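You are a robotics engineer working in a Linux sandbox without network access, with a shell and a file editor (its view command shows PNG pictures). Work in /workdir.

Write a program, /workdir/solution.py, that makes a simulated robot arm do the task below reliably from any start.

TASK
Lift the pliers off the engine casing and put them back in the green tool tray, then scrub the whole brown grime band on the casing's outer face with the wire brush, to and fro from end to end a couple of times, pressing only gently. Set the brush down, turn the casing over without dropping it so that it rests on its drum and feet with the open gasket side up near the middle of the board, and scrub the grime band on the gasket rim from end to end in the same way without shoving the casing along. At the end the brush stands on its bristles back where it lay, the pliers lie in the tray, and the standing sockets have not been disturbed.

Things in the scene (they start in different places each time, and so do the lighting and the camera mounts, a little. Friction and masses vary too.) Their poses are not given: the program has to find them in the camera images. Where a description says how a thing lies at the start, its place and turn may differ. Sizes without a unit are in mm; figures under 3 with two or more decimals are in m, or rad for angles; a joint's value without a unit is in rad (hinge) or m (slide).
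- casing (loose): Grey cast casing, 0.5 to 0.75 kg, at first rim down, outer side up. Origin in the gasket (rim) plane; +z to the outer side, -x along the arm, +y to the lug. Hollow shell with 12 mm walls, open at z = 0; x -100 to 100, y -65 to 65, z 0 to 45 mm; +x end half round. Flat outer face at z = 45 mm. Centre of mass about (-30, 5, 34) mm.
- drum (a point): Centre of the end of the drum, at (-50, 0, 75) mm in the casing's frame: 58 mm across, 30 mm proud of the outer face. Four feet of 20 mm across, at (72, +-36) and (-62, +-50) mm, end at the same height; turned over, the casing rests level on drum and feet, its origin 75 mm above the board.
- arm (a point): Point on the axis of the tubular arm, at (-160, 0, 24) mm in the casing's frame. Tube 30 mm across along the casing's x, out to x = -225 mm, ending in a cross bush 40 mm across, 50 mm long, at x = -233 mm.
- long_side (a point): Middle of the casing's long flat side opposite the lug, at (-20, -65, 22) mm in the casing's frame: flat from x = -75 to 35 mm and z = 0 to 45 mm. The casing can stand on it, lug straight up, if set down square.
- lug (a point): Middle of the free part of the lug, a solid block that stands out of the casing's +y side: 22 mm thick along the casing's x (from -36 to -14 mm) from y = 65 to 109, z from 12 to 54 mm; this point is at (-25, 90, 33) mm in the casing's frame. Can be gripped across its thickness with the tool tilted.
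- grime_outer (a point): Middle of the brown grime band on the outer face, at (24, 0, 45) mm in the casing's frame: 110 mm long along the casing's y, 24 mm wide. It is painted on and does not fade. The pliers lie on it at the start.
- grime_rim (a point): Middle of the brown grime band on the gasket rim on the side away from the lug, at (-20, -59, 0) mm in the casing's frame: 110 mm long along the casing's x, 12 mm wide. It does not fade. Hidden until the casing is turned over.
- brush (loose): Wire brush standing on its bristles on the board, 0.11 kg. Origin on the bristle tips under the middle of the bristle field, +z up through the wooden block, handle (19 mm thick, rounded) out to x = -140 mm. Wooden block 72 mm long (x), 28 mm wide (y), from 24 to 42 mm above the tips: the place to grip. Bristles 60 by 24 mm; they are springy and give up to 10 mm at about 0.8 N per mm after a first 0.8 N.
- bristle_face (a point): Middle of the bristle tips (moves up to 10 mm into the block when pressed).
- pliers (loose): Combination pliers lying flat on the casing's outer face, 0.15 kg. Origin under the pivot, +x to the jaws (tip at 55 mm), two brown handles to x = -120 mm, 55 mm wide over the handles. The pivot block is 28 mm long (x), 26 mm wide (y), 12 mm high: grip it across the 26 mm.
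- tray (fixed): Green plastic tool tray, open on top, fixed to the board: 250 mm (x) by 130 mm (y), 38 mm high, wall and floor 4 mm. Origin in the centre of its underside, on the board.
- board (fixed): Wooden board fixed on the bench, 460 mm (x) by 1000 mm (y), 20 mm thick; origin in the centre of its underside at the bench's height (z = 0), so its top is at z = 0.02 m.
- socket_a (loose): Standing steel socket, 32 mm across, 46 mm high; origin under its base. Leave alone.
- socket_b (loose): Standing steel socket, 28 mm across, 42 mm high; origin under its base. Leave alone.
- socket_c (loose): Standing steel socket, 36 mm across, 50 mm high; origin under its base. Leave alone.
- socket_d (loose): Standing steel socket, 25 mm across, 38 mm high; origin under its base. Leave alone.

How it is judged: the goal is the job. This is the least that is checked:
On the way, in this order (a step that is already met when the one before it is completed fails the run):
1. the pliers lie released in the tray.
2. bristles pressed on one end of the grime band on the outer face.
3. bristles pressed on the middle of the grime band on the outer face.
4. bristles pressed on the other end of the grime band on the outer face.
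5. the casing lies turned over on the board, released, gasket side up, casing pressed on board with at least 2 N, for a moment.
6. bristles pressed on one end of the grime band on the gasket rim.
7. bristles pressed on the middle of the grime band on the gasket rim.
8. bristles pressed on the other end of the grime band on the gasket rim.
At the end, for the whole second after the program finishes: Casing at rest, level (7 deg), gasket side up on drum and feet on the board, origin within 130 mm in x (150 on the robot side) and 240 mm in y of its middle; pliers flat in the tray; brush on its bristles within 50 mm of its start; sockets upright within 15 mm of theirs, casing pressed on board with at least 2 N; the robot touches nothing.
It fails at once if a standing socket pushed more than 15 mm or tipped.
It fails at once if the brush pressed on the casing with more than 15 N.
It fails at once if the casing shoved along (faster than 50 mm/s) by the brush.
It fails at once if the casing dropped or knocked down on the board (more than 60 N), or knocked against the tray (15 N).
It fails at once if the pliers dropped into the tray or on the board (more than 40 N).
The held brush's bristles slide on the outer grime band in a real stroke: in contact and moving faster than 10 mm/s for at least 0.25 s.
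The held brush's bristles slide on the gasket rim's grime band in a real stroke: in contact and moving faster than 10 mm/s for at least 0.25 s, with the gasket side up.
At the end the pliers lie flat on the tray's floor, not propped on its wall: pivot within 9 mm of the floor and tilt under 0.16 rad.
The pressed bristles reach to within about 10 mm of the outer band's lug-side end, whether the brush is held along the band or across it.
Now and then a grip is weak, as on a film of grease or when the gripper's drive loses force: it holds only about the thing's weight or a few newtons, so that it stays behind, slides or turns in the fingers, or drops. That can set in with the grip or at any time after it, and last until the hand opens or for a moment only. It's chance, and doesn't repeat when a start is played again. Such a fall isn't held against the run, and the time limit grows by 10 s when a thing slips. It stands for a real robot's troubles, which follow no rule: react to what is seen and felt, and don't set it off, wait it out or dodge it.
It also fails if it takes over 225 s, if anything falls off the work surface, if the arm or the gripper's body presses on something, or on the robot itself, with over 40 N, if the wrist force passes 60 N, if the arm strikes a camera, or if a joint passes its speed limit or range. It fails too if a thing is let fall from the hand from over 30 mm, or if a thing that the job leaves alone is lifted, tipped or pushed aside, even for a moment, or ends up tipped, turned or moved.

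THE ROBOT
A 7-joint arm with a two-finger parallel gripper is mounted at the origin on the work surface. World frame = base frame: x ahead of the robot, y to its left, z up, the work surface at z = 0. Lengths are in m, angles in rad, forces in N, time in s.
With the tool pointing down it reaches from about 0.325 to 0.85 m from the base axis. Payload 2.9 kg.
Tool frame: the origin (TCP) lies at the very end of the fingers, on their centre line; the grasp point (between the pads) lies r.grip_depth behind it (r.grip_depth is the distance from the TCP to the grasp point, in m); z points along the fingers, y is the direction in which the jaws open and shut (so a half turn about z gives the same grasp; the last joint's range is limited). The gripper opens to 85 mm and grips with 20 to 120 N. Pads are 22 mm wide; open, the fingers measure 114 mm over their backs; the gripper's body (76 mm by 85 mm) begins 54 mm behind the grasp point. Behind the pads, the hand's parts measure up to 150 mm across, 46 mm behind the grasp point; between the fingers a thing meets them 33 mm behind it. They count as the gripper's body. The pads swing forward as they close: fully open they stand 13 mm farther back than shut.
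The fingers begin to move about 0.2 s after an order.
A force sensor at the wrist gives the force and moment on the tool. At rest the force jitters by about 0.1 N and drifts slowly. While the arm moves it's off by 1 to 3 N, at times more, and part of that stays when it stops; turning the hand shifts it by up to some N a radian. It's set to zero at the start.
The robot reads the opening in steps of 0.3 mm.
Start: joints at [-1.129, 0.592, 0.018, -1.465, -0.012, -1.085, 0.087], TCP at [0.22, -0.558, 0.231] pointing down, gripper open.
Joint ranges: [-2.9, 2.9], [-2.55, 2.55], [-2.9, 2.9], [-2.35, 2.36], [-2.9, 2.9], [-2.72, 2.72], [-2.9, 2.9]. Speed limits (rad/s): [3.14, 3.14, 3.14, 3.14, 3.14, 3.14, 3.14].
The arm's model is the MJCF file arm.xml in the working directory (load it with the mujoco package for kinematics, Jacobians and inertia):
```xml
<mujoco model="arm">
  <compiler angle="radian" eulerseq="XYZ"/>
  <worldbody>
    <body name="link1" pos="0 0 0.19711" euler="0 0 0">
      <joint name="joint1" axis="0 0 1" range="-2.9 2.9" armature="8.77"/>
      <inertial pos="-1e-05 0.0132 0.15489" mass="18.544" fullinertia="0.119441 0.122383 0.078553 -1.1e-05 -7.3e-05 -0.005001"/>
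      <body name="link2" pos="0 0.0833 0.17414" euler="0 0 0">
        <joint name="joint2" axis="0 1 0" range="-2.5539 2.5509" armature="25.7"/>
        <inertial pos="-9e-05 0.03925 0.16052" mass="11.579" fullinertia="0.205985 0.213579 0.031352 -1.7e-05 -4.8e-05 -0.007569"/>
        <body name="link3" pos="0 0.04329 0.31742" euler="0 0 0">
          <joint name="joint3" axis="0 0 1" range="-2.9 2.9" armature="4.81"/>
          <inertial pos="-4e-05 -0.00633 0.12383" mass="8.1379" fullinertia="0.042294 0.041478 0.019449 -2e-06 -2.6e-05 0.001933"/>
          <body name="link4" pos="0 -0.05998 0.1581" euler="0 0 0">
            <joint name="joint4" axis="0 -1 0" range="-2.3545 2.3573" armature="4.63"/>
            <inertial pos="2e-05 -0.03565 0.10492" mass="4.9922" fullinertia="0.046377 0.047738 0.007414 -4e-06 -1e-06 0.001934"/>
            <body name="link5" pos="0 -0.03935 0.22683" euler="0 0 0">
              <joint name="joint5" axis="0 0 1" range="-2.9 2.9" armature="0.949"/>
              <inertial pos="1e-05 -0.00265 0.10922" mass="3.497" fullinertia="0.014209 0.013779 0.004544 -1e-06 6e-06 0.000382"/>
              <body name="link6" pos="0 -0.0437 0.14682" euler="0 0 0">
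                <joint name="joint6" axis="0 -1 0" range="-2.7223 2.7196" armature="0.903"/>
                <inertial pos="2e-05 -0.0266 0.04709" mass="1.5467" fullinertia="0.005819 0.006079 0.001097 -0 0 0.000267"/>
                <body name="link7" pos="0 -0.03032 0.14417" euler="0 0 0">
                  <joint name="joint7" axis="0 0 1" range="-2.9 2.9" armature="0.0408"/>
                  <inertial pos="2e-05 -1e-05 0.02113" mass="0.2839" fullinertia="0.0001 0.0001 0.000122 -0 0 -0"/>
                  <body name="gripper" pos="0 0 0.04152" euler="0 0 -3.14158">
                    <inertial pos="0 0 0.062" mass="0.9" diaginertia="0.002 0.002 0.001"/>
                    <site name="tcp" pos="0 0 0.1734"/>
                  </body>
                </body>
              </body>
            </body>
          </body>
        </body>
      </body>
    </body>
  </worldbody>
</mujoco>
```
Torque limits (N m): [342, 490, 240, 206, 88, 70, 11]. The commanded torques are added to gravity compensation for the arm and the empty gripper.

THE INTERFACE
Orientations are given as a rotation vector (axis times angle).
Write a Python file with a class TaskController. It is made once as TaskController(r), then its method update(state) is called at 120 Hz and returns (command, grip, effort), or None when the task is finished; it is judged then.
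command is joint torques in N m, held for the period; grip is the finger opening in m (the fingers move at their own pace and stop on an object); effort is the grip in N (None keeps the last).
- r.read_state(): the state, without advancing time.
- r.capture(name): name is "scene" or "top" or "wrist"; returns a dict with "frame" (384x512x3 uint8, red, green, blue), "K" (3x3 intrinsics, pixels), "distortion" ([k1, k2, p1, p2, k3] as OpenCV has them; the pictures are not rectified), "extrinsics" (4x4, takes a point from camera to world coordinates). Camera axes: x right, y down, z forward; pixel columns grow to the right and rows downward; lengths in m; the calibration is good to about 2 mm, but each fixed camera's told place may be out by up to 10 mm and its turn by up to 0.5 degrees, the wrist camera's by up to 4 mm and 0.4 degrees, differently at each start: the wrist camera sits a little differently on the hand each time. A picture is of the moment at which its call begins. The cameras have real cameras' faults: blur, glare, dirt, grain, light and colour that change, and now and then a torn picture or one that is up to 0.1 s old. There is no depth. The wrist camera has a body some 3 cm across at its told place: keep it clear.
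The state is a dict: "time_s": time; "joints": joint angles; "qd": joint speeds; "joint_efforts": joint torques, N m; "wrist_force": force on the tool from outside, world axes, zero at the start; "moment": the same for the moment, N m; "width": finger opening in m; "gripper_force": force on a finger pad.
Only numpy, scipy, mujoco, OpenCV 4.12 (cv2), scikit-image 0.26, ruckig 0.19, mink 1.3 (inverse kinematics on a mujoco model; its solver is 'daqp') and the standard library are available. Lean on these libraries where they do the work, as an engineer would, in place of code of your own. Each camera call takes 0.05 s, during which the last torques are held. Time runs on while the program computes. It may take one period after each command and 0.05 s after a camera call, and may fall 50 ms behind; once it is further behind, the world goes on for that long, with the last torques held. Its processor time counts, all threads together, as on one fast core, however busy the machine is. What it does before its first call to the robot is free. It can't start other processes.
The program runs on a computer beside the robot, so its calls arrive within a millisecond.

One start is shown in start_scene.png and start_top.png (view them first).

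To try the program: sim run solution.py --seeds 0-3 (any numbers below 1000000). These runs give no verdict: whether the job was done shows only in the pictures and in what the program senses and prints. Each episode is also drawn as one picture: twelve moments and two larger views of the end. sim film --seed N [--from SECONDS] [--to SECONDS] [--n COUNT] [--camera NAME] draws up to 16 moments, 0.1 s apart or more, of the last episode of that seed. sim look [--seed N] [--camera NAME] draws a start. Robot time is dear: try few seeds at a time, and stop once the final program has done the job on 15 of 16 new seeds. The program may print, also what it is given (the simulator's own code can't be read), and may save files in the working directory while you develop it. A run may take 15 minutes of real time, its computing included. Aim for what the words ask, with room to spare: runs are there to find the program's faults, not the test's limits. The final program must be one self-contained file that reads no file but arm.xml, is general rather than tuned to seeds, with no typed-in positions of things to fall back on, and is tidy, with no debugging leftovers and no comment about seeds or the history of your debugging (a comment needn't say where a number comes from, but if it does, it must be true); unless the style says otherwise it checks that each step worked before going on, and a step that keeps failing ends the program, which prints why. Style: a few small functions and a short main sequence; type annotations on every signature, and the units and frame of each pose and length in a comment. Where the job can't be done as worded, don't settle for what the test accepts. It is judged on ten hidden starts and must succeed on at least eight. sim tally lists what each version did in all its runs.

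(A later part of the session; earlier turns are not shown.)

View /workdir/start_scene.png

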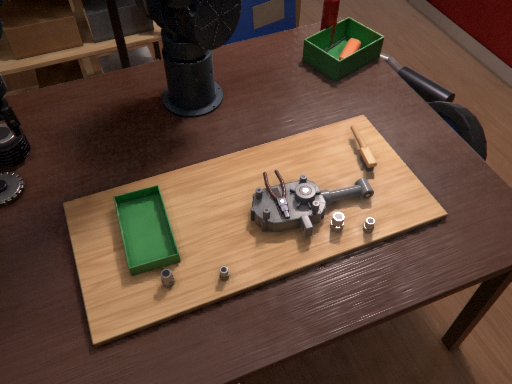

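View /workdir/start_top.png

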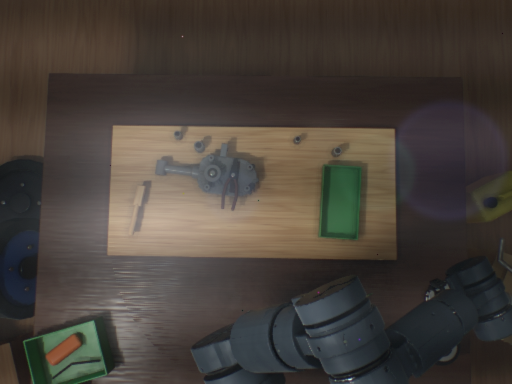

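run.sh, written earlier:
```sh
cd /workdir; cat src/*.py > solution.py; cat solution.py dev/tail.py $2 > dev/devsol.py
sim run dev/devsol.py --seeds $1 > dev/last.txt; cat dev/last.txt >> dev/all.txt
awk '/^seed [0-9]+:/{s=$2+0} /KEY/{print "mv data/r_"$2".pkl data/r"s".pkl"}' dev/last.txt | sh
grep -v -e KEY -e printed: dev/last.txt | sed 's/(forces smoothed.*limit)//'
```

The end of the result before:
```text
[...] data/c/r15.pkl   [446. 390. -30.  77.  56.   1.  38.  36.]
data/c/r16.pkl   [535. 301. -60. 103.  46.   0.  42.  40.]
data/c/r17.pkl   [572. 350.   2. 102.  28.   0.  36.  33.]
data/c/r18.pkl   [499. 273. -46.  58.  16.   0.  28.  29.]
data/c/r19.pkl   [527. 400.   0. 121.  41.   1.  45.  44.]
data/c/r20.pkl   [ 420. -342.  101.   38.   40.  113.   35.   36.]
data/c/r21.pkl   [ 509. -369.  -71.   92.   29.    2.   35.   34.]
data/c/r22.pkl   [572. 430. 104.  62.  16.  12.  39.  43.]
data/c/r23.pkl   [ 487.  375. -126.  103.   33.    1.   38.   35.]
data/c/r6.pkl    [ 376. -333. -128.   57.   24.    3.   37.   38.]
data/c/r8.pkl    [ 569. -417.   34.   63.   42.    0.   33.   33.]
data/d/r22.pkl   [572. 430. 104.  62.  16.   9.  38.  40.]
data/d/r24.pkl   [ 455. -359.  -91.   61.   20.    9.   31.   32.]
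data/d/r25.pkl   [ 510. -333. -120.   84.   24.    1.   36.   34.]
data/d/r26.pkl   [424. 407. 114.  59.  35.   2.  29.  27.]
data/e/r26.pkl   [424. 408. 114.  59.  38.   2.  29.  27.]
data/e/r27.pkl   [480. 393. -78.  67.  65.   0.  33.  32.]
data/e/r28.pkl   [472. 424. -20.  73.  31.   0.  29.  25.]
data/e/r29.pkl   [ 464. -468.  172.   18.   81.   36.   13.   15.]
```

```bash
cd /workdir; PYTHONPATH=dev python - <<'E'
from ed import *
f='src/40_cell.py'
ed(f,cut(f,'    sightings: list','    cell.brush = cell.brush_home'),'''    places, sightings = [], []
    for _ in range(3):
        places.append(search(BRUSH, [BRUSH.resting()], views, area, 5))
        area = area & away_from(apply(places[-1].where, BRUSH.cloud), 0.08)
    for place in sorted(places, key=lambda found: -found.evidence):
        cell.brush = place.where
        sightings.append((yield from sight_brush(cell, False, views)))
        if sightings[-1].score > 0.26:
            break
''')
E
time sh dev/run.sh 29-36 | grep -v -e 'pic [57]$' -e plan
```

```text
seed 29: ran (144.42 s, 7.12 s of it while the program computed)
  peaks : {'wrist_N': 11.2, 'joint_speed': 0.63}
        seen brush 0.33 [ 524.2  240.1   20.  -115.3    0.     0. ] pic 11
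     18.3 s  find the things: done
        seen pliers 0.32 [ 488.1 -362.3   24.   171.8    0.     0. ] pic 14
     32.7 s  put the pliers in the tray: done
        seen brush 0.35 [ 524.1  240.7   20.  -120.4    0.     0. ] pic 18
     64.5 s  scrub the outer face: done
        seen casing 0.46 [590.1  28.4  20.1  53.    0.    0. ] pic 20
        seen casing 0.45 [474.3  53.   20.1  22.9   0.    0. ] pic 22
        seen casing 0.33 [499.1  -4.3  86.9  22.3   0.   93.4] pic 24
        seen casing 0.42 [500.1  -6.8  85.   22.8  -0.   90. ] pic 26
        seen casing 0.4 [ 552.7 -132.2   95.1   22.8    0.   180. ] pic 28
    108.0 s  turn the casing over: done
        seen brush 0.35 [ 525.   240.    20.  -114.8    0.     0. ] pic 32
    139.8 s  scrub the gasket rim: done
        seen casing 0.4 [ 552.6 -132.2   95.1   22.8    0.   180. ] pic 34
    142.4 s  see that the casing still lies right: done
seed 30: ran (153.92 s, 7.05 s of it while the program computed)
  peaks : {'wrist_N': 5.99, 'joint_speed': 0.64}
        seen brush 0.39 [ 397.9 -436.8   20.  -137.7    0.     0. ] pic 11
     18.4 s  find the things: done
        seen pliers 0.34 [ 490.6  357.    24.  -173.4    0.     0. ] pic 14
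     33.5 s  put the pliers in the tray: done
        seen brush 0.38 [ 398.8 -437.5   20.  -136.6    0.     0. ] pic 18
     68.1 s  scrub the outer face: done
        seen casing 0.49 [ 509.2   36.    20.1 -154.4    0.     0. ] pic 20
        seen casing 0.51 [519.1 101.9  20.1  10.7   0.    0. ] pic 22
        seen casing 0.39 [530.8  39.5  85.3  10.3  -0.   90.3] pic 24
        seen casing 0.44 [531.9  37.9  85.   10.8   0.   90. ] pic 26
        seen casing 0.47 [556.7 -94.3  95.1  11.    0.  180. ] pic 28
    116.6 s  turn the casing over: done
        seen brush 0.39 [ 398.9 -437.4   20.  -136.5    0.     0. ] pic 32
    148.8 s  scrub the gasket rim: done
        seen casing 0.47 [556.8 -94.3  95.1  11.    0.  180. ] pic 34
    151.7 s  see that the casing still lies right: done
seed 31: ran (161.14 s, 7.84 s of it while the program computed)
  peaks : {'wrist_N': 11.38, 'joint_speed': 0.66}
        seen brush 0.35 [ 409.5  410.    20.  -113.     0.     0. ] pic 11
     18.6 s  find the things: done
        WEAK 23.86 0.0257
     23.9 s  put the pliers in the tray: it did not come up firmly
        weak over 24.25 0.026
        WEAK 24.26 0.0263
        weak over 24.29 0.026
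        seen pliers 0.34 [ 458.5 -117.2   65.   -40.1    0.     0. ] pic 14
        seen pliers 0.26 [ 578.8 -368.2   24.    -7.7    0.     0. ] pic 17
     41.5 s  put the pliers in the tray: done
        seen brush 0.34 [ 409.3  410.9   20.  -113.7    0.     0. ] pic 21
     75.8 s  scrub the outer face: done
        seen casing 0.49 [ 473.4 -103.1   20.1 -123.9    0.     0. ] pic 23
        seen casing 0.51 [519.9 191.8  20.1  11.2   0.    0. ] pic 25
        seen casing 0.4 [532.8 130.3  87.5  10.8  -0.   93.2] pic 27
        seen casing 0.45 [532.1 127.9  85.   11.2   0.   90. ] pic 29
        seen casing 0.44 [558.5  -4.   95.1  11.3   0.  180. ] pic 31
    124.0 s  turn the casing over: done
        seen brush 0.35 [ 409.5  410.2   20.  -113.     0.     0. ] pic 35
    156.1 s  scrub the gasket rim: done
        seen casing 0.44 [558.5  -4.   95.1  11.3   0.  180. ] pic 37
    159.0 s  see that the casing still lies right: done
seed 32: ran (146.24 s, 6.87 s of it while the program computed)
  peaks : {'wrist_N': 6.95, 'joint_speed': 0.64}
        seen brush 0.33 [ 403.5 -406.4   20.   143.9    0.     0. ] pic 11
     18.4 s  find the things: done
        seen pliers 0.33 [ 490.8  286.    24.  -176.9    0.     0. ] pic 14
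     33.5 s  put the pliers in the tray: done
        seen brush 0.32 [ 403.9 -407.1   20.   144.9    0.     0. ] pic 18
     66.4 s  scrub the outer face: done
        seen casing 0.48 [ 648.7 -110.1   20.1  -47.9    0.     0. ] pic 20
        seen casing 0.49 [498.3  26.4  20.1  -3.1   0.    0. ] pic 22
        seen casing 0.34 [495.4 -37.7  86.1  -3.3  -0.   91.9] pic 24
        seen casing 0.42 [496.  -38.6  85.   -3.1   0.   90. ] pic 26
        seen casing 0.44 [ 489.  -174.    95.1   -3.3    0.   180. ] pic 28
    110.2 s  turn the casing over: done
        seen brush 0.32 [ 403.6 -406.9   20.   144.8    0.     0. ] pic 32
    141.4 s  scrub the gasket rim: done
        seen casing 0.46 [ 488.8 -173.2   95.1   -3.1    0.   180. ] pic 34
    144.1 s  see that the casing still lies right: done
seed 33: ran (152.93 s, 8.34 s of it while the program computed)
  peaks : {'wrist_N': 8.1, 'joint_speed': 0.64}
        seen brush 0.41 [ 510.1  351.7   20.  -137.4    0.     0. ] pic 11
     18.6 s  find the things: done
        seen pliers 0.26 [ 534.3 -341.7   24.  -171.     0.     0. ] pic 14
     33.1 s  put the pliers in the tray: done
        seen brush 0.45 [ 509.   351.6   20.  -139.8    0.     0. ] pic 22
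     69.2 s  scrub the outer face: done
        seen casing 0.49 [527.1 104.2  20.1 153.8   0.    0. ] pic 24
        seen casing 0.5 [498.6 168.8  20.1  18.4   0.    0. ] pic 26
        seen casing 0.35 [519.6 109.4  87.1  17.9   0.   93. ] pic 28
        seen casing 0.46 [520.  106.5  85.   18.2   0.   90. ] pic 30
        seen casing 0.45 [563.1 -22.   95.1  18.    0.  180. ] pic 32
    112.1 s  turn the casing over: done
        seen brush 0.45 [ 510.2  351.7   20.  -137.4    0.     0. ] pic 40
    148.4 s  scrub the gasket rim: done
        seen casing 0.45 [563.  -22.   95.1  18.    0.  180. ] pic 42
    150.9 s  see that the casing still lies right: done
seed 34: ran (145.15 s, 7.26 s of it while the program computed)
  peaks : {'wrist_N': 7.73, 'joint_speed': 0.64}
        seen brush 0.38 [ 552.5 -332.7   20.   -39.4    0.     0. ] pic 11
     18.3 s  find the things: done
        seen pliers 0.23 [624.3 328.   24.   15.8   0.    0. ] pic 14
     32.6 s  put the pliers in the tray: done
        seen brush 0.38 [ 552.5 -333.8   20.   -43.4    0.     0. ] pic 18
     64.4 s  scrub the outer face: done
        seen casing 0.46 [530.5 -58.2  20.1 -67.1   0.    0. ] pic 20
        seen casing 0.51 [475.6  83.9  20.1  23.    0.    0. ] pic 22
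        seen casing 0.4 [500.9  25.5  86.3  22.7   0.   91.2] pic 24
        seen casing 0.42 [501.9  24.7  85.   23.    0.   90. ] pic 26
        seen casing 0.46 [554.3 -99.3  95.1  23.1   0.  180. ] pic 28
    109.2 s  turn the casing over: done
        seen brush 0.39 [ 553.  -333.1   20.   -36.     0.     0. ] pic 32
    140.6 s  scrub the gasket rim: done
        seen casing 0.44 [554.6 -98.9  95.1  23.1   0.  180. ] pic 34
    143.1 s  see that the casing still lies right: done
seed 35: ran (146.01 s, 6.99 s of it while the program computed)
  peaks : {'wrist_N': 5.75, 'joint_speed': 0.64}
        seen brush 0.33 [ 500.  -402.9   20.    45.4    0.     0. ] pic 11
     18.0 s  find the things: done
        seen pliers 0.3 [540.5 296.7  24.  -12.9   0.    0. ] pic 14
     32.7 s  put the pliers in the tray: done
        seen brush 0.32 [ 500.1 -403.1   20.    46.2    0.     0. ] pic 18
     65.6 s  scrub the outer face: done
        seen casing 0.49 [ 572.4 -100.9   20.1 -131.8    0.     0. ] pic 20
        seen casing 0.47 [ 561.1  -92.8   20.1 -176.8    0.     0. ] pic 22
        seen casing 0.35 [ 559.7  -68.2   86.2 -177.5   -0.    91.7] pic 24
        seen casing 0.44 [ 559.1  -67.8   85.  -176.8    0.    90. ] pic 26
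        seen casing 0.42 [ 553.4   27.7   95.1 -176.9    0.   180. ] pic 28
    107.2 s  turn the casing over: done
        seen brush 0.33 [ 500.8 -402.9   20.    44.9    0.     0. ] pic 32
    140.0 s  scrub the gasket rim: done
        seen casing 0.42 [ 553.4   27.7   95.1 -176.8    0.   180. ] pic 34
    144.0 s  see that the casing still lies right: done
seed 36: ran (139.09 s, 7.58 s of it while the program computed)
  peaks : {'wrist_N': 7.95, 'joint_speed': 0.64}
        seen brush 0.32 [539.2 257.4  20.  -33.4   0.    0. ] pic 15
     23.1 s  find the things: done
        seen pliers 0.31 [ 456.6 -344.3   24.   175.5    0.     0. ] pic 18
     37.5 s  put the pliers in the tray: done
        seen brush 0.35 [540.1 258.4  20.  -32.2   0.    0. ] pic 22
     69.7 s  scrub the outer face: done
        seen casing 0.48 [458.2  -8.8  20.1 135.7   0.    0. ] pic 24
        seen casing 0.35 [473.7   8.1  86.8 135.2  -0.   92.5] pic 26
        seen casing 0.38 [475.9   8.4  85.  135.7   0.   90. ] pic 28
        seen casing 0.41 [541.9  76.4  95.1 135.8   0.  180. ] pic 30
    103.2 s  turn the casing over: done
        seen brush 0.35 [539.8 257.6  20.  -32.3   0.    0. ] pic 34
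    134.2 s  scrub the gasket rim: done
        seen casing 0.42 [541.9  76.4  95.1 135.8  -0.  180. ] pic 36
    137.1 s  see that the casing still lies right: done
seed 29 drawn, picture: /workdir/pics/film_75_29.png
seed 30 drawn, picture: /workdir/pics/film_75_30.png
seed 31 drawn, picture: /workdir/pics/film_75_31.png
seed 32 drawn, picture: /workdir/pics/film_75_32.png
seed 33 drawn, picture: /workdir/pics/film_75_33.png
seed 34 drawn, picture: /workdir/pics/film_75_34.png
seed 35 drawn, picture: /workdir/pics/film_75_35.png
seed 36 drawn, picture: /workdir/pics/film_75_36.png
8 run

real	5m21.534s
user	0m0.055s
sys	0m0.053s
```

```bash
cd /workdir; sim film --seed 33 --from 40 --to 52 --n 8 --camera wrist; sim film --seed 33 --from 119 --to 131 --n 8 --camera scene; cat > dev/chk.py <<'E'
from vz import *
kin=Kinematics()
for s in sys.argv[1:]:
    log,pics,found,c=pickle.load(open(f'data/r{s}.pkl','rb'));g=lambda k:np.array([l[k] for l in log])
    F=g('wrist_force');h=g('held');t=g('time_s');T=np.array([kin.forward(q) for q in g('joints')]);o=f'{s} rawF pliers {np.linalg.norm(F[t<t[h>.0266][0]],axis=1).max():.0f} all {np.linalg.norm(F,axis=1).max():.0f}'
    C=[f[1] for f in found if f[0]=='casing'];tc=t[(h>0)&(h<.0235)].max()
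    for w,b,m in ((C[1],OUTER_BAND,t<tc),(C[-1],RIM_BAND,t>tc)):
        P=apply(np.linalg.inv(w@b.where),T[:,:3,3]);m=m&(h>.0266)&(abs(P[:,2]-.016)<.003)&(abs(P[:,:2])<.08).all(1)
        o+=f' | {b.name} x {P[m,0].min()*1e3:.0f}..{P[m,0].max()*1e3:.0f} |y| {abs(P[m,1]).max()*1e3:.1f} press {(np.percentile(F[m,2],[2,50,100])+1.08).round(1)} {m.sum()/120:.0f}s'
    print(o)
E
python dev/chk.py 29 30 31 32 33 34 35 36; python - <<'E'
import sys;sys.path.insert(0,'dev')
from vz import *
log,V,found,cell=run(33);grid([draw(V[i],[(BRUSH,cell.brush)],1) for i in range(14,22)],4,'pics/m.png')
E
```

View /workdir/pics/part_3_33.png

View /workdir/pics/part_4_33.png

View /workdir/pics/m.png

```text
picture: /workdir/pics/part_3_33.png
picture: /workdir/pics/part_4_33.png
29 rawF pliers 17 all 18 | outer face x -60..36 |y| 1.2 press [3.4 4.1 5.3] 12s | gasket rim x -36..60 |y| 2.3 press [3.5 4.3 5.5] 12s
30 rawF pliers 17 all 17 | outer face x -60..37 |y| 0.9 press [3.4 4.1 5.1] 12s | gasket rim x -36..60 |y| 2.9 press [3.1 3.9 4.8] 12s
31 rawF pliers 27 all 27 | outer face x -36..60 |y| 1.6 press [3.2 4.  4.9] 12s | gasket rim x -36..60 |y| 1.3 press [3.1 3.9 4.9] 12s
32 rawF pliers 17 all 17 | outer face x -37..61 |y| 1.0 press [3.3 4.  5.1] 12s | gasket rim x -36..60 |y| 2.1 press [3.1 3.9 5.1] 12s
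33 rawF pliers 16 all 16 | outer face x -60..37 |y| 1.7 press [3.1 3.8 4.9] 12s | gasket rim x -36..60 |y| 2.1 press [3.3 4.1 5.2] 12s
34 rawF pliers 12 all 15 | outer face x -60..36 |y| 1.6 press [3.1 3.9 4.7] 12s | gasket rim x -61..36 |y| 1.7 press [3.1 3.9 4.7] 12s
35 rawF pliers 16 all 16 | outer face x -60..36 |y| 2.2 press [3.2 3.9 5. ] 12s | gasket rim x -60..36 |y| 1.3 press [3.  3.7 4.7] 12s
36 rawF pliers 18 all 18 | outer face x -36..60 |y| 1.9 press [3.3 4.1 5.2] 12s | gasket rim x -37..60 |y| 2.3 press [3.3 4.1 5.1] 12s
```

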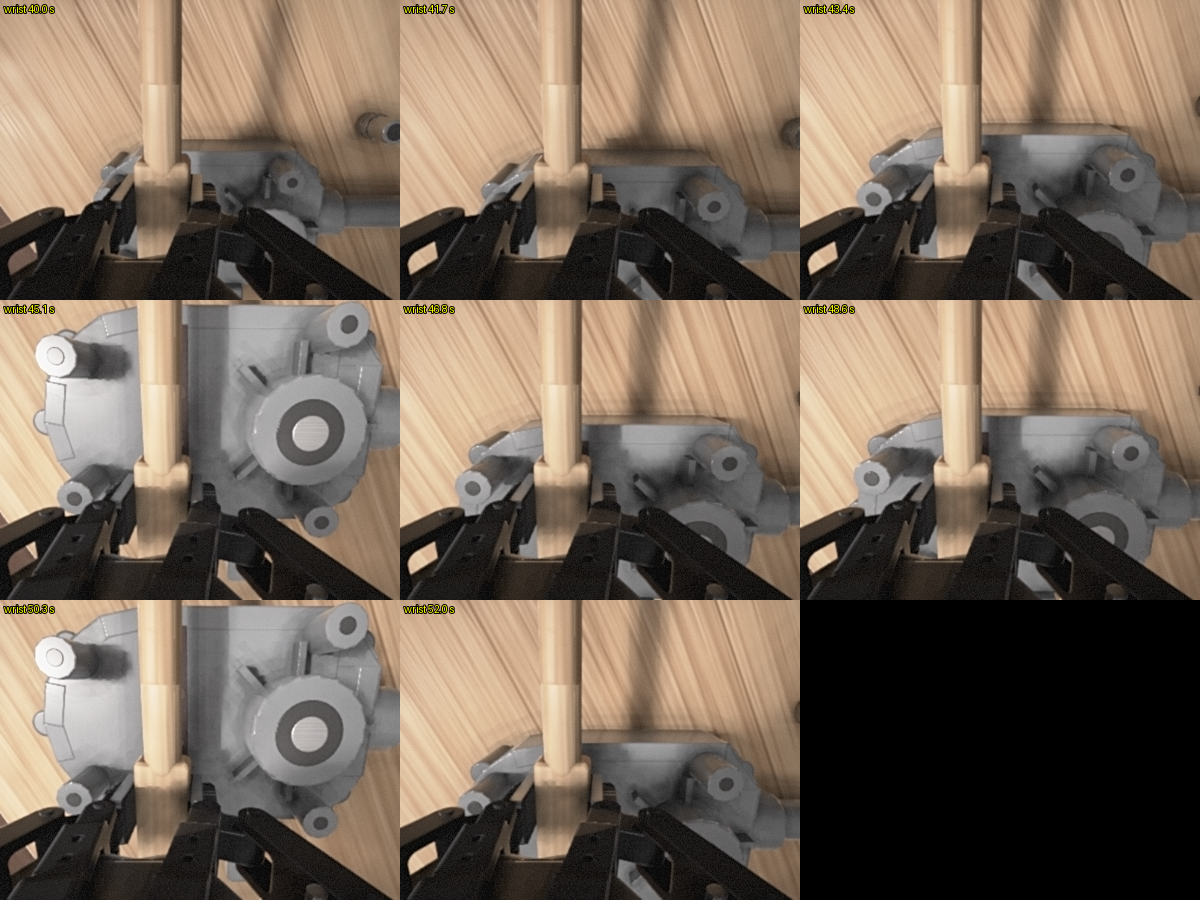

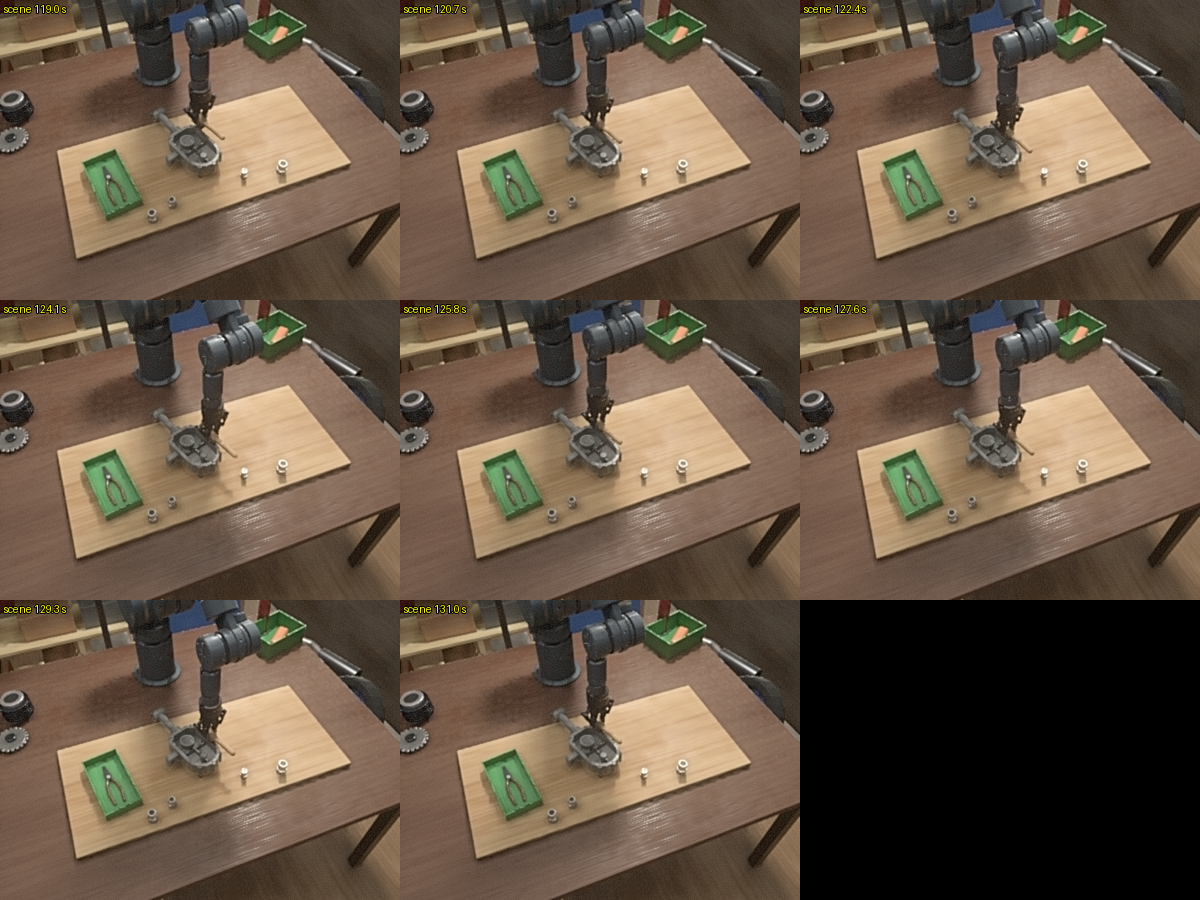

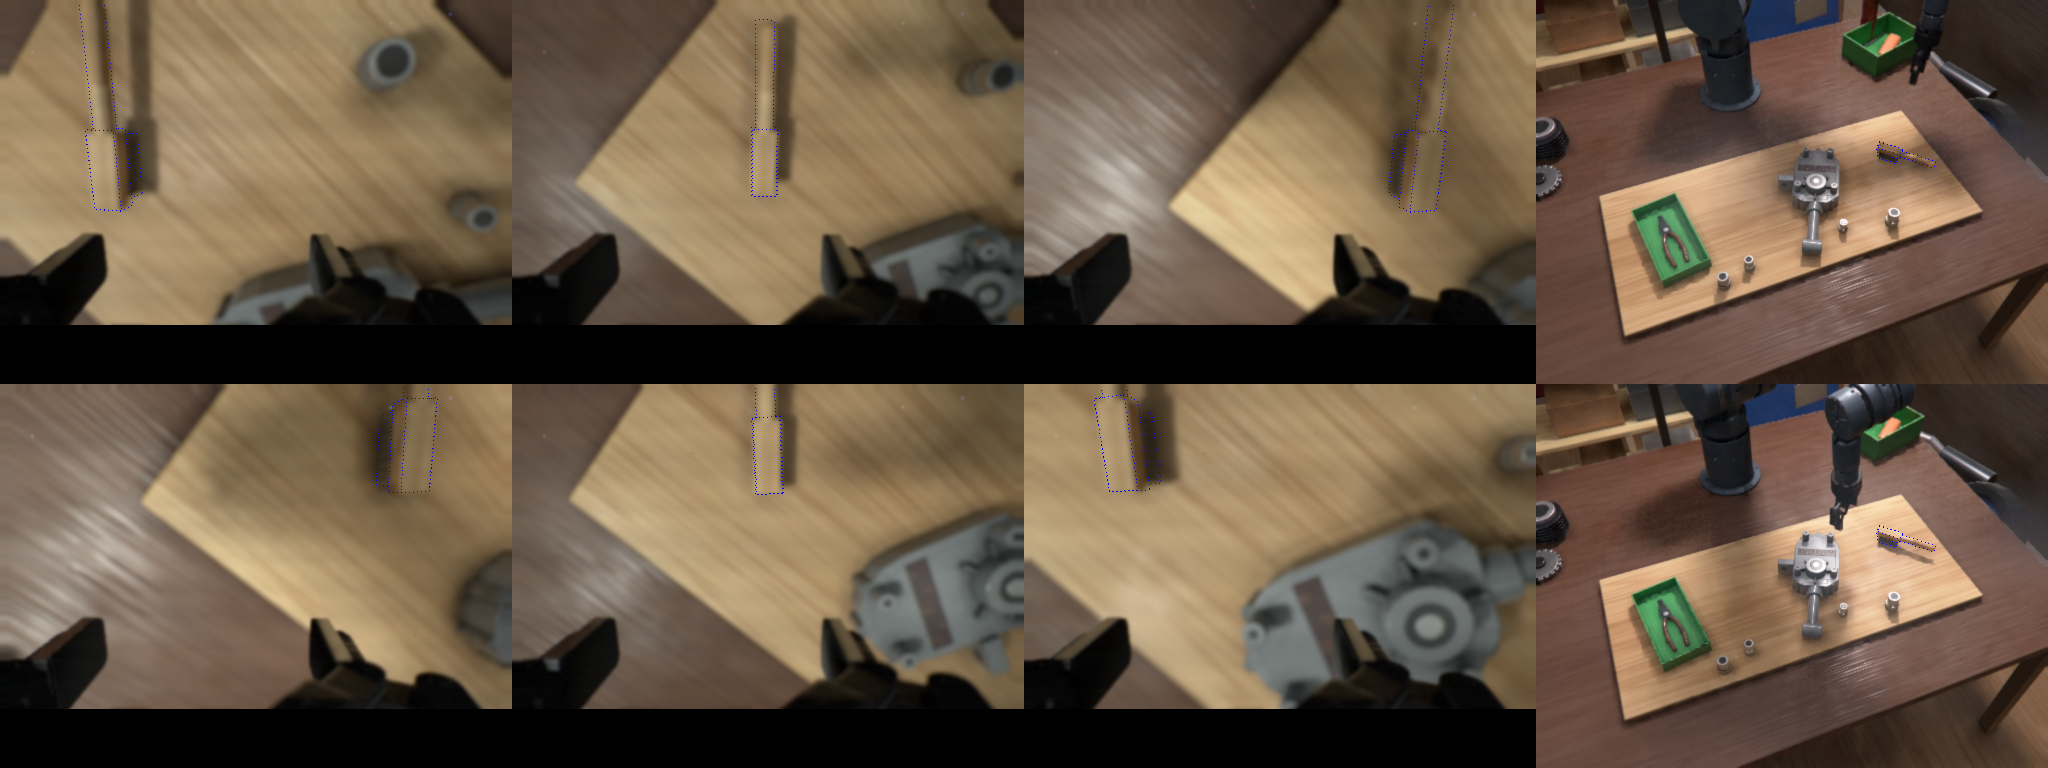

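```bash
cd /workdir && cat src/*.py > solution.py && wc -l src/*.py && cat src/00_head.py src/10_shapes.py src/20_vision.py
```

```bash
cd /workdir && cat src/30_arm.py src/35_hand.py
```

```bash
cd /workdir && cat src/40_cell.py src/70_main.py
```

```bash
cd /workdir && cat src/50_jobs.py
```

```bash
cd /workdir && cat src/60_casing.py; cat dev/run.sh dev/tail.py dev/ed.py
```

```text
   86 src/00_head.py
   85 src/10_shapes.py
  302 src/20_vision.py
  171 src/30_arm.py
  103 src/35_hand.py
  226 src/40_cell.py
  183 src/50_jobs.py
  214 src/60_casing.py
   53 src/70_main.py
 1423 total
"""Put the pliers away, scrub the casing's outer face, turn the casing over and scrub its gasket rim.

Units are m, rad, s and N. Positions are in the world frame unless a comment names another frame.
A Frame is a 4x4 matrix from a thing's own frame to the world. A Pose is the TCP's
(x, y, z, yaw, pitch, roll) in the world; with zero pitch and roll the tool points straight down.
Everything that takes robot time is a generator that yields once per control period.
"""
from collections import deque
from collections.abc import Callable, Generator, Iterable, Iterator, Sequence
from itertools import islice, pairwise, product
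from typing import Any, NamedTuple

import cv2
import mink
import mujoco
import numpy as np
import ruckig
from scipy.interpolate import CubicSpline
from scipy.spatial.transform import Rotation

cv2.setNumThreads(1)

Array = Frame = Pose = np.ndarray
Steps = Generator[None, None, Any]

DT = 1 / 120  # s, control period
BOARD_Z = 0.02  # m, world height of the board's top
UP = np.array([0.0, 0, 1, 0, 0, 0])  # 1 m upward, as a change of Pose


class Setback(Exception):
    """A step did not work; it may be tried again after a fresh look."""


# ---------------------------------------------------------------- frames

def frame(xyz: Sequence[float] = (0, 0, 0), yaw: float = 0, pitch: float = 0, roll: float = 0) -> Frame:
    """Frame at xyz (m), turned about z, then y, then x (rad)."""
    out = np.eye(4)
    out[:3, :3] = Rotation.from_euler("ZYX", [yaw, pitch, roll]).as_matrix()
    out[:3, 3] = xyz
    return out


def apply(where: Frame, points: Array) -> Array:
    """Points (m) given in the frame `where`, expressed in its parent frame."""
    return np.asarray(points) @ where[:3, :3].T + where[:3, 3]


def wrap(angle: float) -> float:
    return (angle + np.pi) % (2 * np.pi) - np.pi


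def heading(where: Frame) -> float:
    """Direction (rad) of a frame's x axis in the world's xy plane."""
    return float(np.arctan2(where[1, 0], where[0, 0]))


def tool_frame(pose: Pose) -> Frame:
    return frame(pose[:3], pose[3], pose[4], pose[5] + np.pi)


def neutral_yaw(point: Array) -> float:
    """Tool yaw (rad) that centres the last joint when the tool points down at a world point (m)."""
    return float(np.arctan2(point[1], point[0]) + 0.08)


def within_twist(pose: Pose) -> float:
    """The pose's yaw (rad), cut back to what the last joint can do."""
    return float(np.clip(pose[3], neutral_yaw(pose) - 2.55, neutral_yaw(pose) + 2.55))


def tool_pose(where: Frame) -> Pose:
    """Pose of a tool frame, with the yaw taken within half a turn of the last joint's centre."""
    yaw, pitch, roll = Rotation.from_matrix(where[:3, :3]).as_euler("ZYX")
    neutral = neutral_yaw(where[:3, 3])
    return np.r_[where[:3, 3], neutral + wrap(yaw - neutral), pitch, wrap(roll - np.pi)]


def line(start: Pose, end: Pose) -> Array:
    """Poses on the straight way from start to end, at most 40 mm or 0.2 rad apart."""
    steps = max(np.linalg.norm(end[:3] - start[:3]) / 0.04, np.abs(end[3:] - start[3:]).max() / 0.2)
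    return np.linspace(start, end, int(steps) + 4)


# ---------------------------------------------------------------- shapes
# Shapes are written in mm in the thing's own frame; Shape converts them to m.

def box(x: Sequence[float], y: Sequence[float], z: Sequence[float]) -> Array:
    return np.array(list(product(x, y, z)), float)


def prism(corners: Sequence[Sequence[float]], z: Sequence[float]) -> Array:
    """Upright prism, mirrored in y."""
    return np.array([(x, side * y, level) for (x, y), side, level in product(corners, (1, -1), z)], float)


def rod(start: Sequence[float], end: Sequence[float], radius: float) -> Array:
    across = np.linalg.svd(np.subtract([end], [start]))[2][1:]
    angles = np.linspace(0, 2 * np.pi, 16, endpoint=False)
    ring = radius * np.c_[np.cos(angles), np.sin(angles)] @ across
    return np.r_[ring + start, ring + end]


class Shape:
    """A thing as convex parts, each with the shade that tells it from what is around it."""

    def __init__(self, name: str, **parts: list[Array]) -> None:
        self.name = name
        self.shades = np.array([shade for shade in parts for _ in parts[shade]])
        self.parts = [corners / 1000 for shade in parts for corners in parts[shade]]
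        self.corners = np.concatenate(self.parts)
        faces = [np.unique(ConvexHull(part).equations.round(5), axis=0) for part in self.parts]
        self.faces = np.concatenate(faces).astype(np.float32)
        self.first_faces = np.cumsum([0] + [len(group) for group in faces[:-1]])
        self.cloud = np.concatenate([self._fill(part) for part in self.parts])
        self.cloud = self.cloud[np.unique(np.rint(self.cloud / 0.012), axis=0, return_index=True)[1]]

    @staticmethod
    def _fill(corners: Array) -> Array:
        """The corners of a part and points about 15 mm apart on the lines between them."""
        steps = np.linspace(0, 1, min(int(np.ptp(corners, axis=0).max() / 0.015) + 2, 20))[:, None, None, None]
        return (corners[:, None] * steps + corners * (1 - steps)).reshape(-1, 3)

    def spans(self, eye: Array, points: Array) -> tuple[Array, Array]:
        """Where rays from eye (0) through points (1) enter and leave each part, in the thing's frame."""
        slope = (points - eye).astype(np.float32) @ self.faces[:, :3].T + np.float32(1e-9)
        at = -(self.faces @ np.r_[eye, 1] + 3e-4).astype(np.float32) / slope
        enter = np.maximum.reduceat(np.where(slope < 0, at, -9), self.first_faces, axis=1)
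        leave = np.minimum.reduceat(np.where(slope > 0, at, 9), self.first_faces, axis=1)
        return enter, leave

    def resting(self, roll: float = 0, floor: float = BOARD_Z) -> Frame:
        """The thing rolled about its x axis and lying at the world height `floor`, above the origin."""
        return frame((0, 0, floor - apply(frame(roll=roll), self.corners)[:, 2].min()), roll=roll)


FEET = [(72, 36), (72, -36), (-62, 50), (-62, -50)]
OUTSIDE, INSIDE = ([*((35 + r * np.cos(a), r * np.sin(a)) for a in np.linspace(0, np.pi / 2, 5)),
                    (-48 - 0.415 * r, r), (-35 - r, 13 + 0.415 * r)] for r in (65, 53))  # half of the casing's wall
BOARD = Shape("board", bright=[box((-230, 230), (-500, 500), (19, 20))])
TRAY = Shape("tray", green=[box((-125, 125), (-65, 65), (0, 38))])
SOCKET = Shape("socket", grey=[rod((0, 0, 0), (0, 0, 45), 15.5)])
CASING = Shape(
    "casing",
    grey=[prism(OUTSIDE, (0, 45)), box((-36, -14), (60, 109), (12, 54)),
          rod((-50, 0, 45), (-50, 0, 75), 29), rod((-100, 0, 24), (-225, 0, 24), 15),
          rod((-100, 0, 24), (-123, 0, 24), 20), rod((-233, -25, 24), (-233, 25, 24), 20),
          *[rod((x, y, 45), (x, y, 75), 10) for x, y in FEET]],
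    dark=[rod((-50, 0, 74.9), (-50, 0, 75.1), 16), *[rod((x, y, 74.9), (x, y, 75.1), 4.5) for x, y in FEET]],
    bright=[rod((-50, 0, 74.9), (-50, 0, 75.1), 9)],
    plain=[rod((-50, 0, 74.9), (-50, 0, 75.1), 29), box((12, 36), (-55, 55), (44.9, 45.1)),
           box((-75, 35), (-65, -53), (-0.1, 0.1)), box((-36, -14), (65, 109), (12, 54)), prism(INSIDE, (-0.1, 0.1)),
           prism(OUTSIDE, (-0.1, 0.1)), prism(OUTSIDE, (44.9, 45.1))])
PLIERS_HANDLE = [(-14, 7), (-40, 18), (-73, 21.5), (-119, 16.5)]
PLIERS = Shape(
    "pliers",
    red=[rod((x0, side * y0, 6), (x1, side * y1, 6), 5.5)
         for ((x0, y0), (x1, y1)), side in product(pairwise(PLIERS_HANDLE), (1, -1))],
    plain=[prism([(-14, 13), (14, 13), (55, 7)], (0, 12))],
    bright=[rod((0, 0, 12), (0, 0, 13), 7)])
BRUSH = Shape(
    "brush",
    plain=[box((-36, 36), (-14, 14), (24, 41)), rod((-36, 0, 33), (-139, 0, 33), 9.5)],
    wood=[box((-36, 36), (-13, 13), (41.5, 42))],
    bristle=[box((-30, 30), (-12, 12), (0, 24))])
HAND = Shape("hand", dark=[box((-13, 13), (-38, 38), (-45, 0)), box((-20, 20), (-68, 68), (-115, -45)),
                           box((-38, 38), (-43, 43), (-175, -72)), box((49, 85), (2, 38), (-162, -126))])


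# ---------------------------------------------------------------- vision

CELL = 0.004  # m, cell of the top-down search map
MAP = np.moveaxis(np.mgrid[0.2:0.9:CELL, -0.64:0.64:CELL, 0:1][..., 0], 0, -1)  # m, the arm's workspace
CAMERA_DOUBT = {"wrist": (0.0025, 0.004), "top": (0.006, 0.005), "scene": (0.006, 0.005)}  # m, rad
FINGER_ROW, PALM_ROW, FINGER_GAP = 232, 325, (120, 290)  # px, where the open hand shows in a wrist picture
# Freedoms of a fit: shifts along the thing's heading, to its left and upward, then turns about those axes.
FLAT = np.array([1.0, 1, 0, 0, 0, 1])
ROLLING = np.array([0.2, 1, 0.02, 1, 0, 0.1])
PITCHING = np.array([0.4, 0.2, 0.4, 0, 1.3, 0.1])
SLIDING = np.array([1.0, 0.2, 0, 0, 0, 0.2])
FREE = np.array([1.0, 1, 1, 3, 1, 1])
BRUSH_CUES = [("edges", "plain", 1.0), ("wood", "plain", 0.8), ("atop", "plain", 1.5),
              ("bristle", "bristle", 1.0)]  # top-down map, the parts that show in it, weight


def nudge(change: Array) -> Frame:
    """Frame from a shift (m) and a rotation vector (rad)."""
    out = np.eye(4)
    out[:3, :3], out[:3, 3] = cv2.Rodrigues(change[3:])[0], change[:3]
    return out


def sample(image: Array, pixels: Array) -> Array:
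    return cv2.remap(image, pixels.astype(np.float32), None, cv2.INTER_LINEAR, borderMode=cv2.BORDER_REPLICATE)


def edge_field(image: Array, floor: float) -> Array:
    """Edge direction as (cos, sin) of twice its angle, fading out for gradients below `floor`."""
    du, dv = (cv2.Sobel(image, cv2.CV_32F, *order) / 8 for order in ((1, 0), (0, 1)))
    return np.dstack([du * du - dv * dv, 2 * du * dv]) / (du * du + dv * dv + floor**2)[..., None]


class View:
    """The median of a few pictures from one camera, undistorted and split into shades."""

    def __init__(self, camera: str, shots: list[dict], mounts: dict[str, Frame], hand_open: bool = True) -> None:
        self.camera, self.mounts = camera, mounts  # mounts: each camera's true frame in its told frame
        self.K = shots[0]["K"]
        self.told = np.median([shot["extrinsics"] for shot in shots], axis=0)
        a, b, c = (shot["frame"] for shot in shots)
        median = np.maximum(np.minimum(a, b), np.minimum(np.maximum(a, b), c)).astype(np.float32)
        grid = cv2.initUndistortRectifyMap(self.K, shots[0]["distortion"], None, self.K, a.shape[1::-1], cv2.CV_32FC2)
        self.image = cv2.GaussianBlur(sample(median, grid[0]), (0, 0), 1.0 if camera == "wrist" else 0.5)
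        if camera == "wrist":
            self.image = self.image[:PALM_ROW if hand_open else FINGER_ROW]
        self.log = np.log(self.image + 20)
        red, green, blue = cv2.split(self.log)
        light, warmth = (red + green + blue) / 3, red - blue
        wood = max(float(np.percentile(warmth[::4, ::4], 80)), 0.15)
        greenness = np.clip((green - np.maximum(red, blue)) / 0.15 - 0.3, 0, 1)
        greyness = np.clip(1.3 - 1.5 * warmth / wood, 0, 1) * (1 - greenness) * (self.image[..., 2] < 235)
        self.shades = {
            "bright": 1.5 * light, "dark": -1.5 * light, "green": greenness, "grey": greyness,
            "red": np.clip((red - green - 1.2 * np.maximum(green - blue, 0)) / 0.25, 0, 1)}

    def eye(self) -> Frame:
        return self.told @ self.mounts[self.camera]

    def project(self, points: Array) -> Array:
        eye = self.eye()
        rays = (points - eye[:3, 3]) @ (eye[:3, :3] @ self.K.T)
        return rays[..., :2] / np.maximum(rays[..., 2:], 0.01)

    def sees(self, pixels: Array) -> Array:
        u, v, (rows, columns) = pixels[..., 0], pixels[..., 1], self.image.shape[:2]
        seen = (u > 3) & (v > 3) & (u < columns - 4) & (v < rows - 4)
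        if self.camera == "wrist":
            seen &= (v < FINGER_ROW) | ((u > FINGER_GAP[0]) & (u < FINGER_GAP[1]))
        return seen

    def silhouette(self, things: Sequence[tuple[Shape, Frame]]) -> Array:
        mask = np.zeros(self.image.shape[:2], np.uint8)
        for shape, where in things:
            for part in shape.parts:
                cv2.fillConvexPoly(mask, cv2.convexHull(np.rint(self.project(apply(where, part))).astype(np.int32)), 1)
        return mask

    def single_out_brush(self, board: Frame, others: Sequence[tuple[Shape, Frame]]) -> None:
        """Add the brush's shades: its wood is as light as the board, its bristles darker than shadow."""
        margin = np.ones((11, 11) if self.camera == "wrist" else (5, 5))
        on_board = self.silhouette([(BOARD, board)])
        taken = self.silhouette(others)
        bare = cv2.erode(on_board, margin) * (1 - cv2.dilate(taken, margin))
        small, weight = self.log[::4, ::4], bare[::4, ::4] + np.float32(1e-3)
        for _ in range(3):  # the board's own colour, with shadows left out
            level = cv2.GaussianBlur(small * weight[..., None], (0, 0), len(margin))
            level /= cv2.GaussianBlur(weight, (0, 0), len(margin))[..., None]
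            weight = bare[::4, ::4] * ((level - small).mean(axis=2) < 0.08) + np.float32(1e-3)
        loss = cv2.resize(level, bare.shape[::-1]) - self.log
        gloom, paling = loss.mean(axis=2), loss[..., 0] - loss[..., 2]
        self.shades["bare"] = bare.astype(np.float32)
        self.shades["new"] = 1 - (cv2.morphologyEx(on_board + 2 * taken, cv2.MORPH_GRADIENT, margin) > 0).astype("f")
        self.shades["wood"] = np.clip(1.25 - gloom / 0.25, 0, 1)
        self.shades["atop"] = np.clip(1 - paling / 0.25, 0, 1) * self.shades["wood"] * cv2.erode(taken, margin)
        self.shades["bristle"] = np.clip(gloom + 2 * paling - 0.15, 0, 1) * np.clip(gloom / 0.15, 0, 1) * bare


def outline(shape: Shape, where: Frame, view: View) -> tuple[Array, Array, Array]:
    """Visible points of the parts' outlines (world, m), their outward image normals and their shades."""
    eye = apply(np.linalg.inv(where), view.eye()[:3, 3])
    points, normals, shades = [], [], []
    for part, shade in zip(shape.parts, shape.shades):
        pixels = view.project(apply(where, part))
        hull = cv2.convexHull(pixels.astype(np.float32), returnPoints=False).ravel()
        ahead = np.append(hull[1:], hull[0])
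        sides = pixels[ahead] - pixels[hull]
        lengths = np.hypot(*sides.T) + 1e-9
        ends = np.cumsum(lengths)
        marks = np.arange(1.0, ends[-1], max(4.0, ends[-1] / 150))
        side = np.searchsorted(ends, marks)
        back = ((ends[side] - marks) / lengths[side])[:, None]
        points.append(part[hull[side]] * back + part[ahead[side]] * (1 - back))
        normals.append(sides[side, ::-1] * (1, -1) / lengths[side, None])
        shades.append(np.full(len(side), shade))
    points, normals, shades = map(np.concatenate, (points, normals, shades))
    enter, leave = shape.spans(eye, points)
    hidden = (enter < leave) & ((enter < 1) | (shades[:, None] == shape.shades))
    points = apply(where, points)
    keep = ~hidden.any(axis=1) & view.sees(view.project(points))
    return points[keep], normals[keep], shades[keep]


REACH = 24  # px searched on each side of an outline
OFFSETS = np.arange(-REACH, REACH + 1.0)


def edge_profiles(view: View, points: Array, normals: Array, shades: Array) -> Array:
    """How much the picture looks like the outline (0 to 1), at OFFSETS along each normal."""
    pixels = view.project(points)[:, None] + OFFSETS[:, None] * normals[:, None]
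    along = 1.5 * (normals[:, ::-1] * (1, -1))[:, None]
    left, right = sample(view.log, pixels - along), sample(view.log, pixels + along)
    across = np.gradient(left + right, axis=1) / 2
    strength = np.maximum(np.linalg.norm(across, axis=2) - np.linalg.norm(left - right, axis=2) / 3, 0)
    # Where no shade marks an edge, a faint one that runs on along the outline counts as much as a strong one.
    steady = np.linalg.norm(cv2.blur(across, (1, 7 if view.camera == "wrist" else 3)), axis=2)
    profiles = 0.8 * (steady / (cv2.dilate(steady, np.ones((1, 7))) + 0.012)) ** 2
    for shade in set(shades) - {"plain"}:
        own = shades == shade
        level = sample(view.shades[shade], pixels[own])
        if shade == "wood":
            profiles[own] *= np.roll(level, 5 if view.camera == "wrist" else 2, axis=1)
        else:
            fall = np.maximum(cv2.blur(-np.gradient(level, axis=1), (3, 1)), 0)
            profiles[own] = strength[own] / (strength[own] + 0.04) * (0.15 + 0.85 * fall / (fall + 0.04))
    if "new" in view.shades:  # the outlines of known things are not the brush's
        profiles *= sample(view.shades["new"], pixels)
    profiles[shades == "bristle"] *= 2.5
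    profiles[:, [0, -1]] = 0  # what lies beyond the reach counts for nothing
    return profiles


def pixel_rates(view: View, points: Array, normals: Array, pivot: Frame) -> tuple[Array, Array]:
    """Pixels moved along the normals per nudge of the thing (in the frame `pivot`) and of the camera."""
    eye = view.eye()
    local = (points - eye[:3, 3]) @ eye[:3, :3]
    pull = np.c_[normals, -(normals * local[:, :2]).sum(axis=1) / local[:, 2]] * view.K[0, 0] / local[:, 2:]
    push, lever = pull @ eye[:3, :3].T @ pivot[:3, :3], apply(np.linalg.inv(pivot), points)
    return np.c_[push, np.cross(lever, push)], -np.c_[pull, np.cross(local, pull)]


def read_profiles(profiles: Array, shifts: Array) -> Array:
    index = np.clip(np.rint(shifts).astype(int) + REACH, 0, 2 * REACH)
    return profiles[np.arange(len(profiles)), index]


def align(profiles: Array, rates: Array, start: Array) -> Array:
    """Robust least squares that brings the outline points onto the nearest good edges."""
    change = start
    for width in (3.0, 2.5, 2.0, 2.0, 1.5, 1.5):
        miss = OFFSETS - (rates @ change)[:, None]
        belief = profiles**4 * np.exp(-0.5 * (miss / width) ** 2)
        total = belief.sum(axis=1)
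        weighted = rates.T * (total / (total + 0.05))
        target = (belief * miss).sum(axis=1) / (total + 1e-9)
        change = change + np.linalg.solve(weighted @ rates + 10 * np.eye(len(change)), 1.5 * weighted @ target)
    return change


class Sighting(NamedTuple):
    score: float  # mean edge likeness on the visible outline, 0 to 1
    evidence: float  # likeness summed above chance, so that outline out of sight counts for nothing
    where: Frame


def best(sightings: Iterable[Sighting]) -> Sighting:
    return max(sightings, key=lambda found: found.evidence)


def brush_light(where: Frame, views: list[View]) -> float:
    """How light the top of the brush's wood is (0 to 1): low for a fit that has settled on its shadow."""
    ridge = apply(where, np.linspace((-0.13, 0, 0.033), (0.03, 0, 0.033), 24)) + (0, 0, 0.009)
    light = []
    for view in views:
        pixels = view.project(ridge)
        light += list(sample(view.shades["wood"], pixels[None])[0, view.sees(pixels)])
    return min(float(np.mean(light)) / 0.85, 1.0) ** 3 if light else 0.0


def fit(shape: Shape, where: Frame, views: list[View], slack: float = 0.008,
        freedom: Array = FLAT, cameras: Sequence[str] = (), rounds: int = 3,
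        about: Array | None = None) -> Sighting:
    """Refine a frame that is good to about `slack` (m), and with it the mounts of `cameras`."""
    middle = shape.corners.mean(axis=0) if about is None else about
    size = np.linalg.norm(shape.corners - middle, axis=1).max()
    scale = np.r_[freedom * np.repeat([slack, slack / size], 3), np.repeat([CAMERA_DOUBT[c] for c in cameras], 3)]
    dice, score = np.random.default_rng(0), 0.0
    for attempt in range(rounds):
        pivot, profiles, rates = frame(apply(where, middle), heading(where)), [], []
        for view in views:
            points, normals, shades = outline(shape, where, view)
            if len(points):
                profiles.append(edge_profiles(view, points, normals, shades))
                thing, camera = pixel_rates(view, points, normals, pivot)
                rates.append(np.hstack([thing, *[camera * (name == view.camera) for name in cameras]]) * scale)
        if not profiles:
            return Sighting(0.0, 0.0, where)
        profiles, rates = np.concatenate(profiles), np.concatenate(rates)
        tries = np.zeros((600, len(scale)))
        tries[1:, :6] = dice.normal(size=(599, 6)) * 0.7 * 0.35**attempt
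        change = tries[read_profiles(profiles, tries @ rates.T).sum(axis=1).argmax()]
        for index in range(len(cameras)):
            tries = np.tile(change, (200, 1))
            tries[1:, 6 * index + 6:6 * index + 12] = dice.normal(size=(199, 6)) * (attempt == 0)
            change = tries[read_profiles(profiles, tries @ rates.T).sum(axis=1).argmax()]
        change = align(profiles, rates, change)
        score = float(read_profiles(profiles, rates @ change).mean())
        thing, *mounts = map(nudge, (change * scale).reshape(-1, 6))
        where = pivot @ thing @ np.linalg.inv(pivot) @ where
        for name, mount in zip(cameras, mounts):
            views[0].mounts[name] = views[0].mounts[name] @ mount
    return Sighting(score, (score - 0.1) * len(rates) * (brush_light(where, views) if shape is BRUSH else 1), where)


def top_down(views: list[View], cue: str, plane: Array) -> Array:
    """Map of a shade, or of the edges on the bare board, at a grid of world points (m), averaged over the views."""
    total, count = 0.0, 0.3
    for view in views:
        pixels = view.project(plane)
        seen = view.sees(pixels)[..., None]
        if cue == "edges":
            layer = edge_field(sample(view.shades["bright"], pixels), 0.05)
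        else:
            layer = sample(view.shades[cue] - (cue == "wood"), pixels)[..., None]
        if cue in ("edges", "wood"):
            layer *= sample(view.shades["bare"], pixels)[..., None]
        total, count = total + layer * seen, count + seen
    return (total / count).astype(np.float32)


def template(parts: list[Array], cue: str) -> Array:
    """What parts (world, m) look like in a top-down map of the cue, centred on the world's z axis."""
    half = int(np.abs(np.concatenate(parts)[:, :2]).max() / CELL) + 7
    fine = np.zeros((6 * half + 3, 6 * half + 3), np.uint8)
    for part in parts:
        cv2.fillConvexPoly(fine, cv2.convexHull(np.rint(3 * (part[:, 1::-1] / CELL + half) + 1).astype(np.int32)), 255)
    mask = cv2.resize(fine, (2 * half + 1, 2 * half + 1), interpolation=cv2.INTER_AREA).astype(np.float32) / 255
    if cue == "edges":
        edges = edge_field(mask, 0.25)
        return edges / np.linalg.norm(edges, axis=2).sum()
    ring = cv2.dilate(mask, cv2.getStructuringElement(cv2.MORPH_ELLIPSE, (11, 11))) - mask
    return (mask / mask.sum() - ring / ring.sum())[..., None]


def candidates(shape: Shape, rest: Frame, views: list[View], area: Array, turns: int = 48) -> Iterator[Frame]:
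    """Likely frames, best first, of a thing that lies as in `rest` at any yaw, in the map cells `area`."""
    cues = BRUSH_CUES if shape is BRUSH else [(shape.shades[0], shape.shades[0], 1.0)]
    yaws = np.linspace(0, 2 * np.pi, turns, endpoint=False)
    span = int(np.linalg.norm(shape.corners, axis=1).max() / CELL) + 7
    window = tuple(slice(max(index.min() - span, 0), index.max() + span) for index in np.nonzero(area))
    grid, area = MAP[window], area[window]
    match = np.zeros((turns, *area.shape), np.float32)
    for cue, shade, weight in cues:
        parts = [apply(rest, part) for part, own in zip(shape.parts, shape.shades) if own == shade]
        height = parts[0][:, 2].mean() + {"plain": 0.005, "bristle": -0.006}.get(shade, 0)
        ground = top_down(views, cue, grid + (0, 0, height))
        for sheet, yaw in zip(match, yaws):
            turn = frame(yaw=yaw)
            for layer, kernel in zip(cv2.split(ground), cv2.split(template([apply(turn, part) for part in parts], cue))):
                sheet += weight * cv2.filter2D(layer, -1, kernel, borderType=cv2.BORDER_REPLICATE)
    match[:, ~area] = -9
    near = 3 if shape is BRUSH else 6  # cells around a candidate that give no other
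    while True:
        index, row, column = np.unravel_index(match.argmax(), match.shape)
        yield frame(grid[row, column], yaws[index]) @ rest
        match[np.abs(wrap(yaws - yaws[index])) < 0.5,
              max(row - near, 0):row + near + 1, max(column - near, 0):column + near + 1] = -9


def over(shape: Shape, where: Frame, points: Array, margin: float) -> Array:
    """Which world points lie over the thing's bounding rectangle, grown by `margin` (m)."""
    local = apply(np.linalg.inv(where), points)[..., :2]
    low, high = shape.corners[:, :2].min(axis=0), shape.corners[:, :2].max(axis=0)
    return ((local > low - margin) & (local < high + margin)).all(axis=-1)


def search(shape: Shape, rests: list[Frame], views: list[View], area: Array, count: int = 2) -> Sighting:
    """The best fit among the `count` likeliest places for each way in which the thing may lie."""
    guesses = [guess for rest in rests for guess in islice(candidates(shape, rest, views, area), count)]
    return best(fit(shape, guess, views, rounds=2) for guess in guesses)
```

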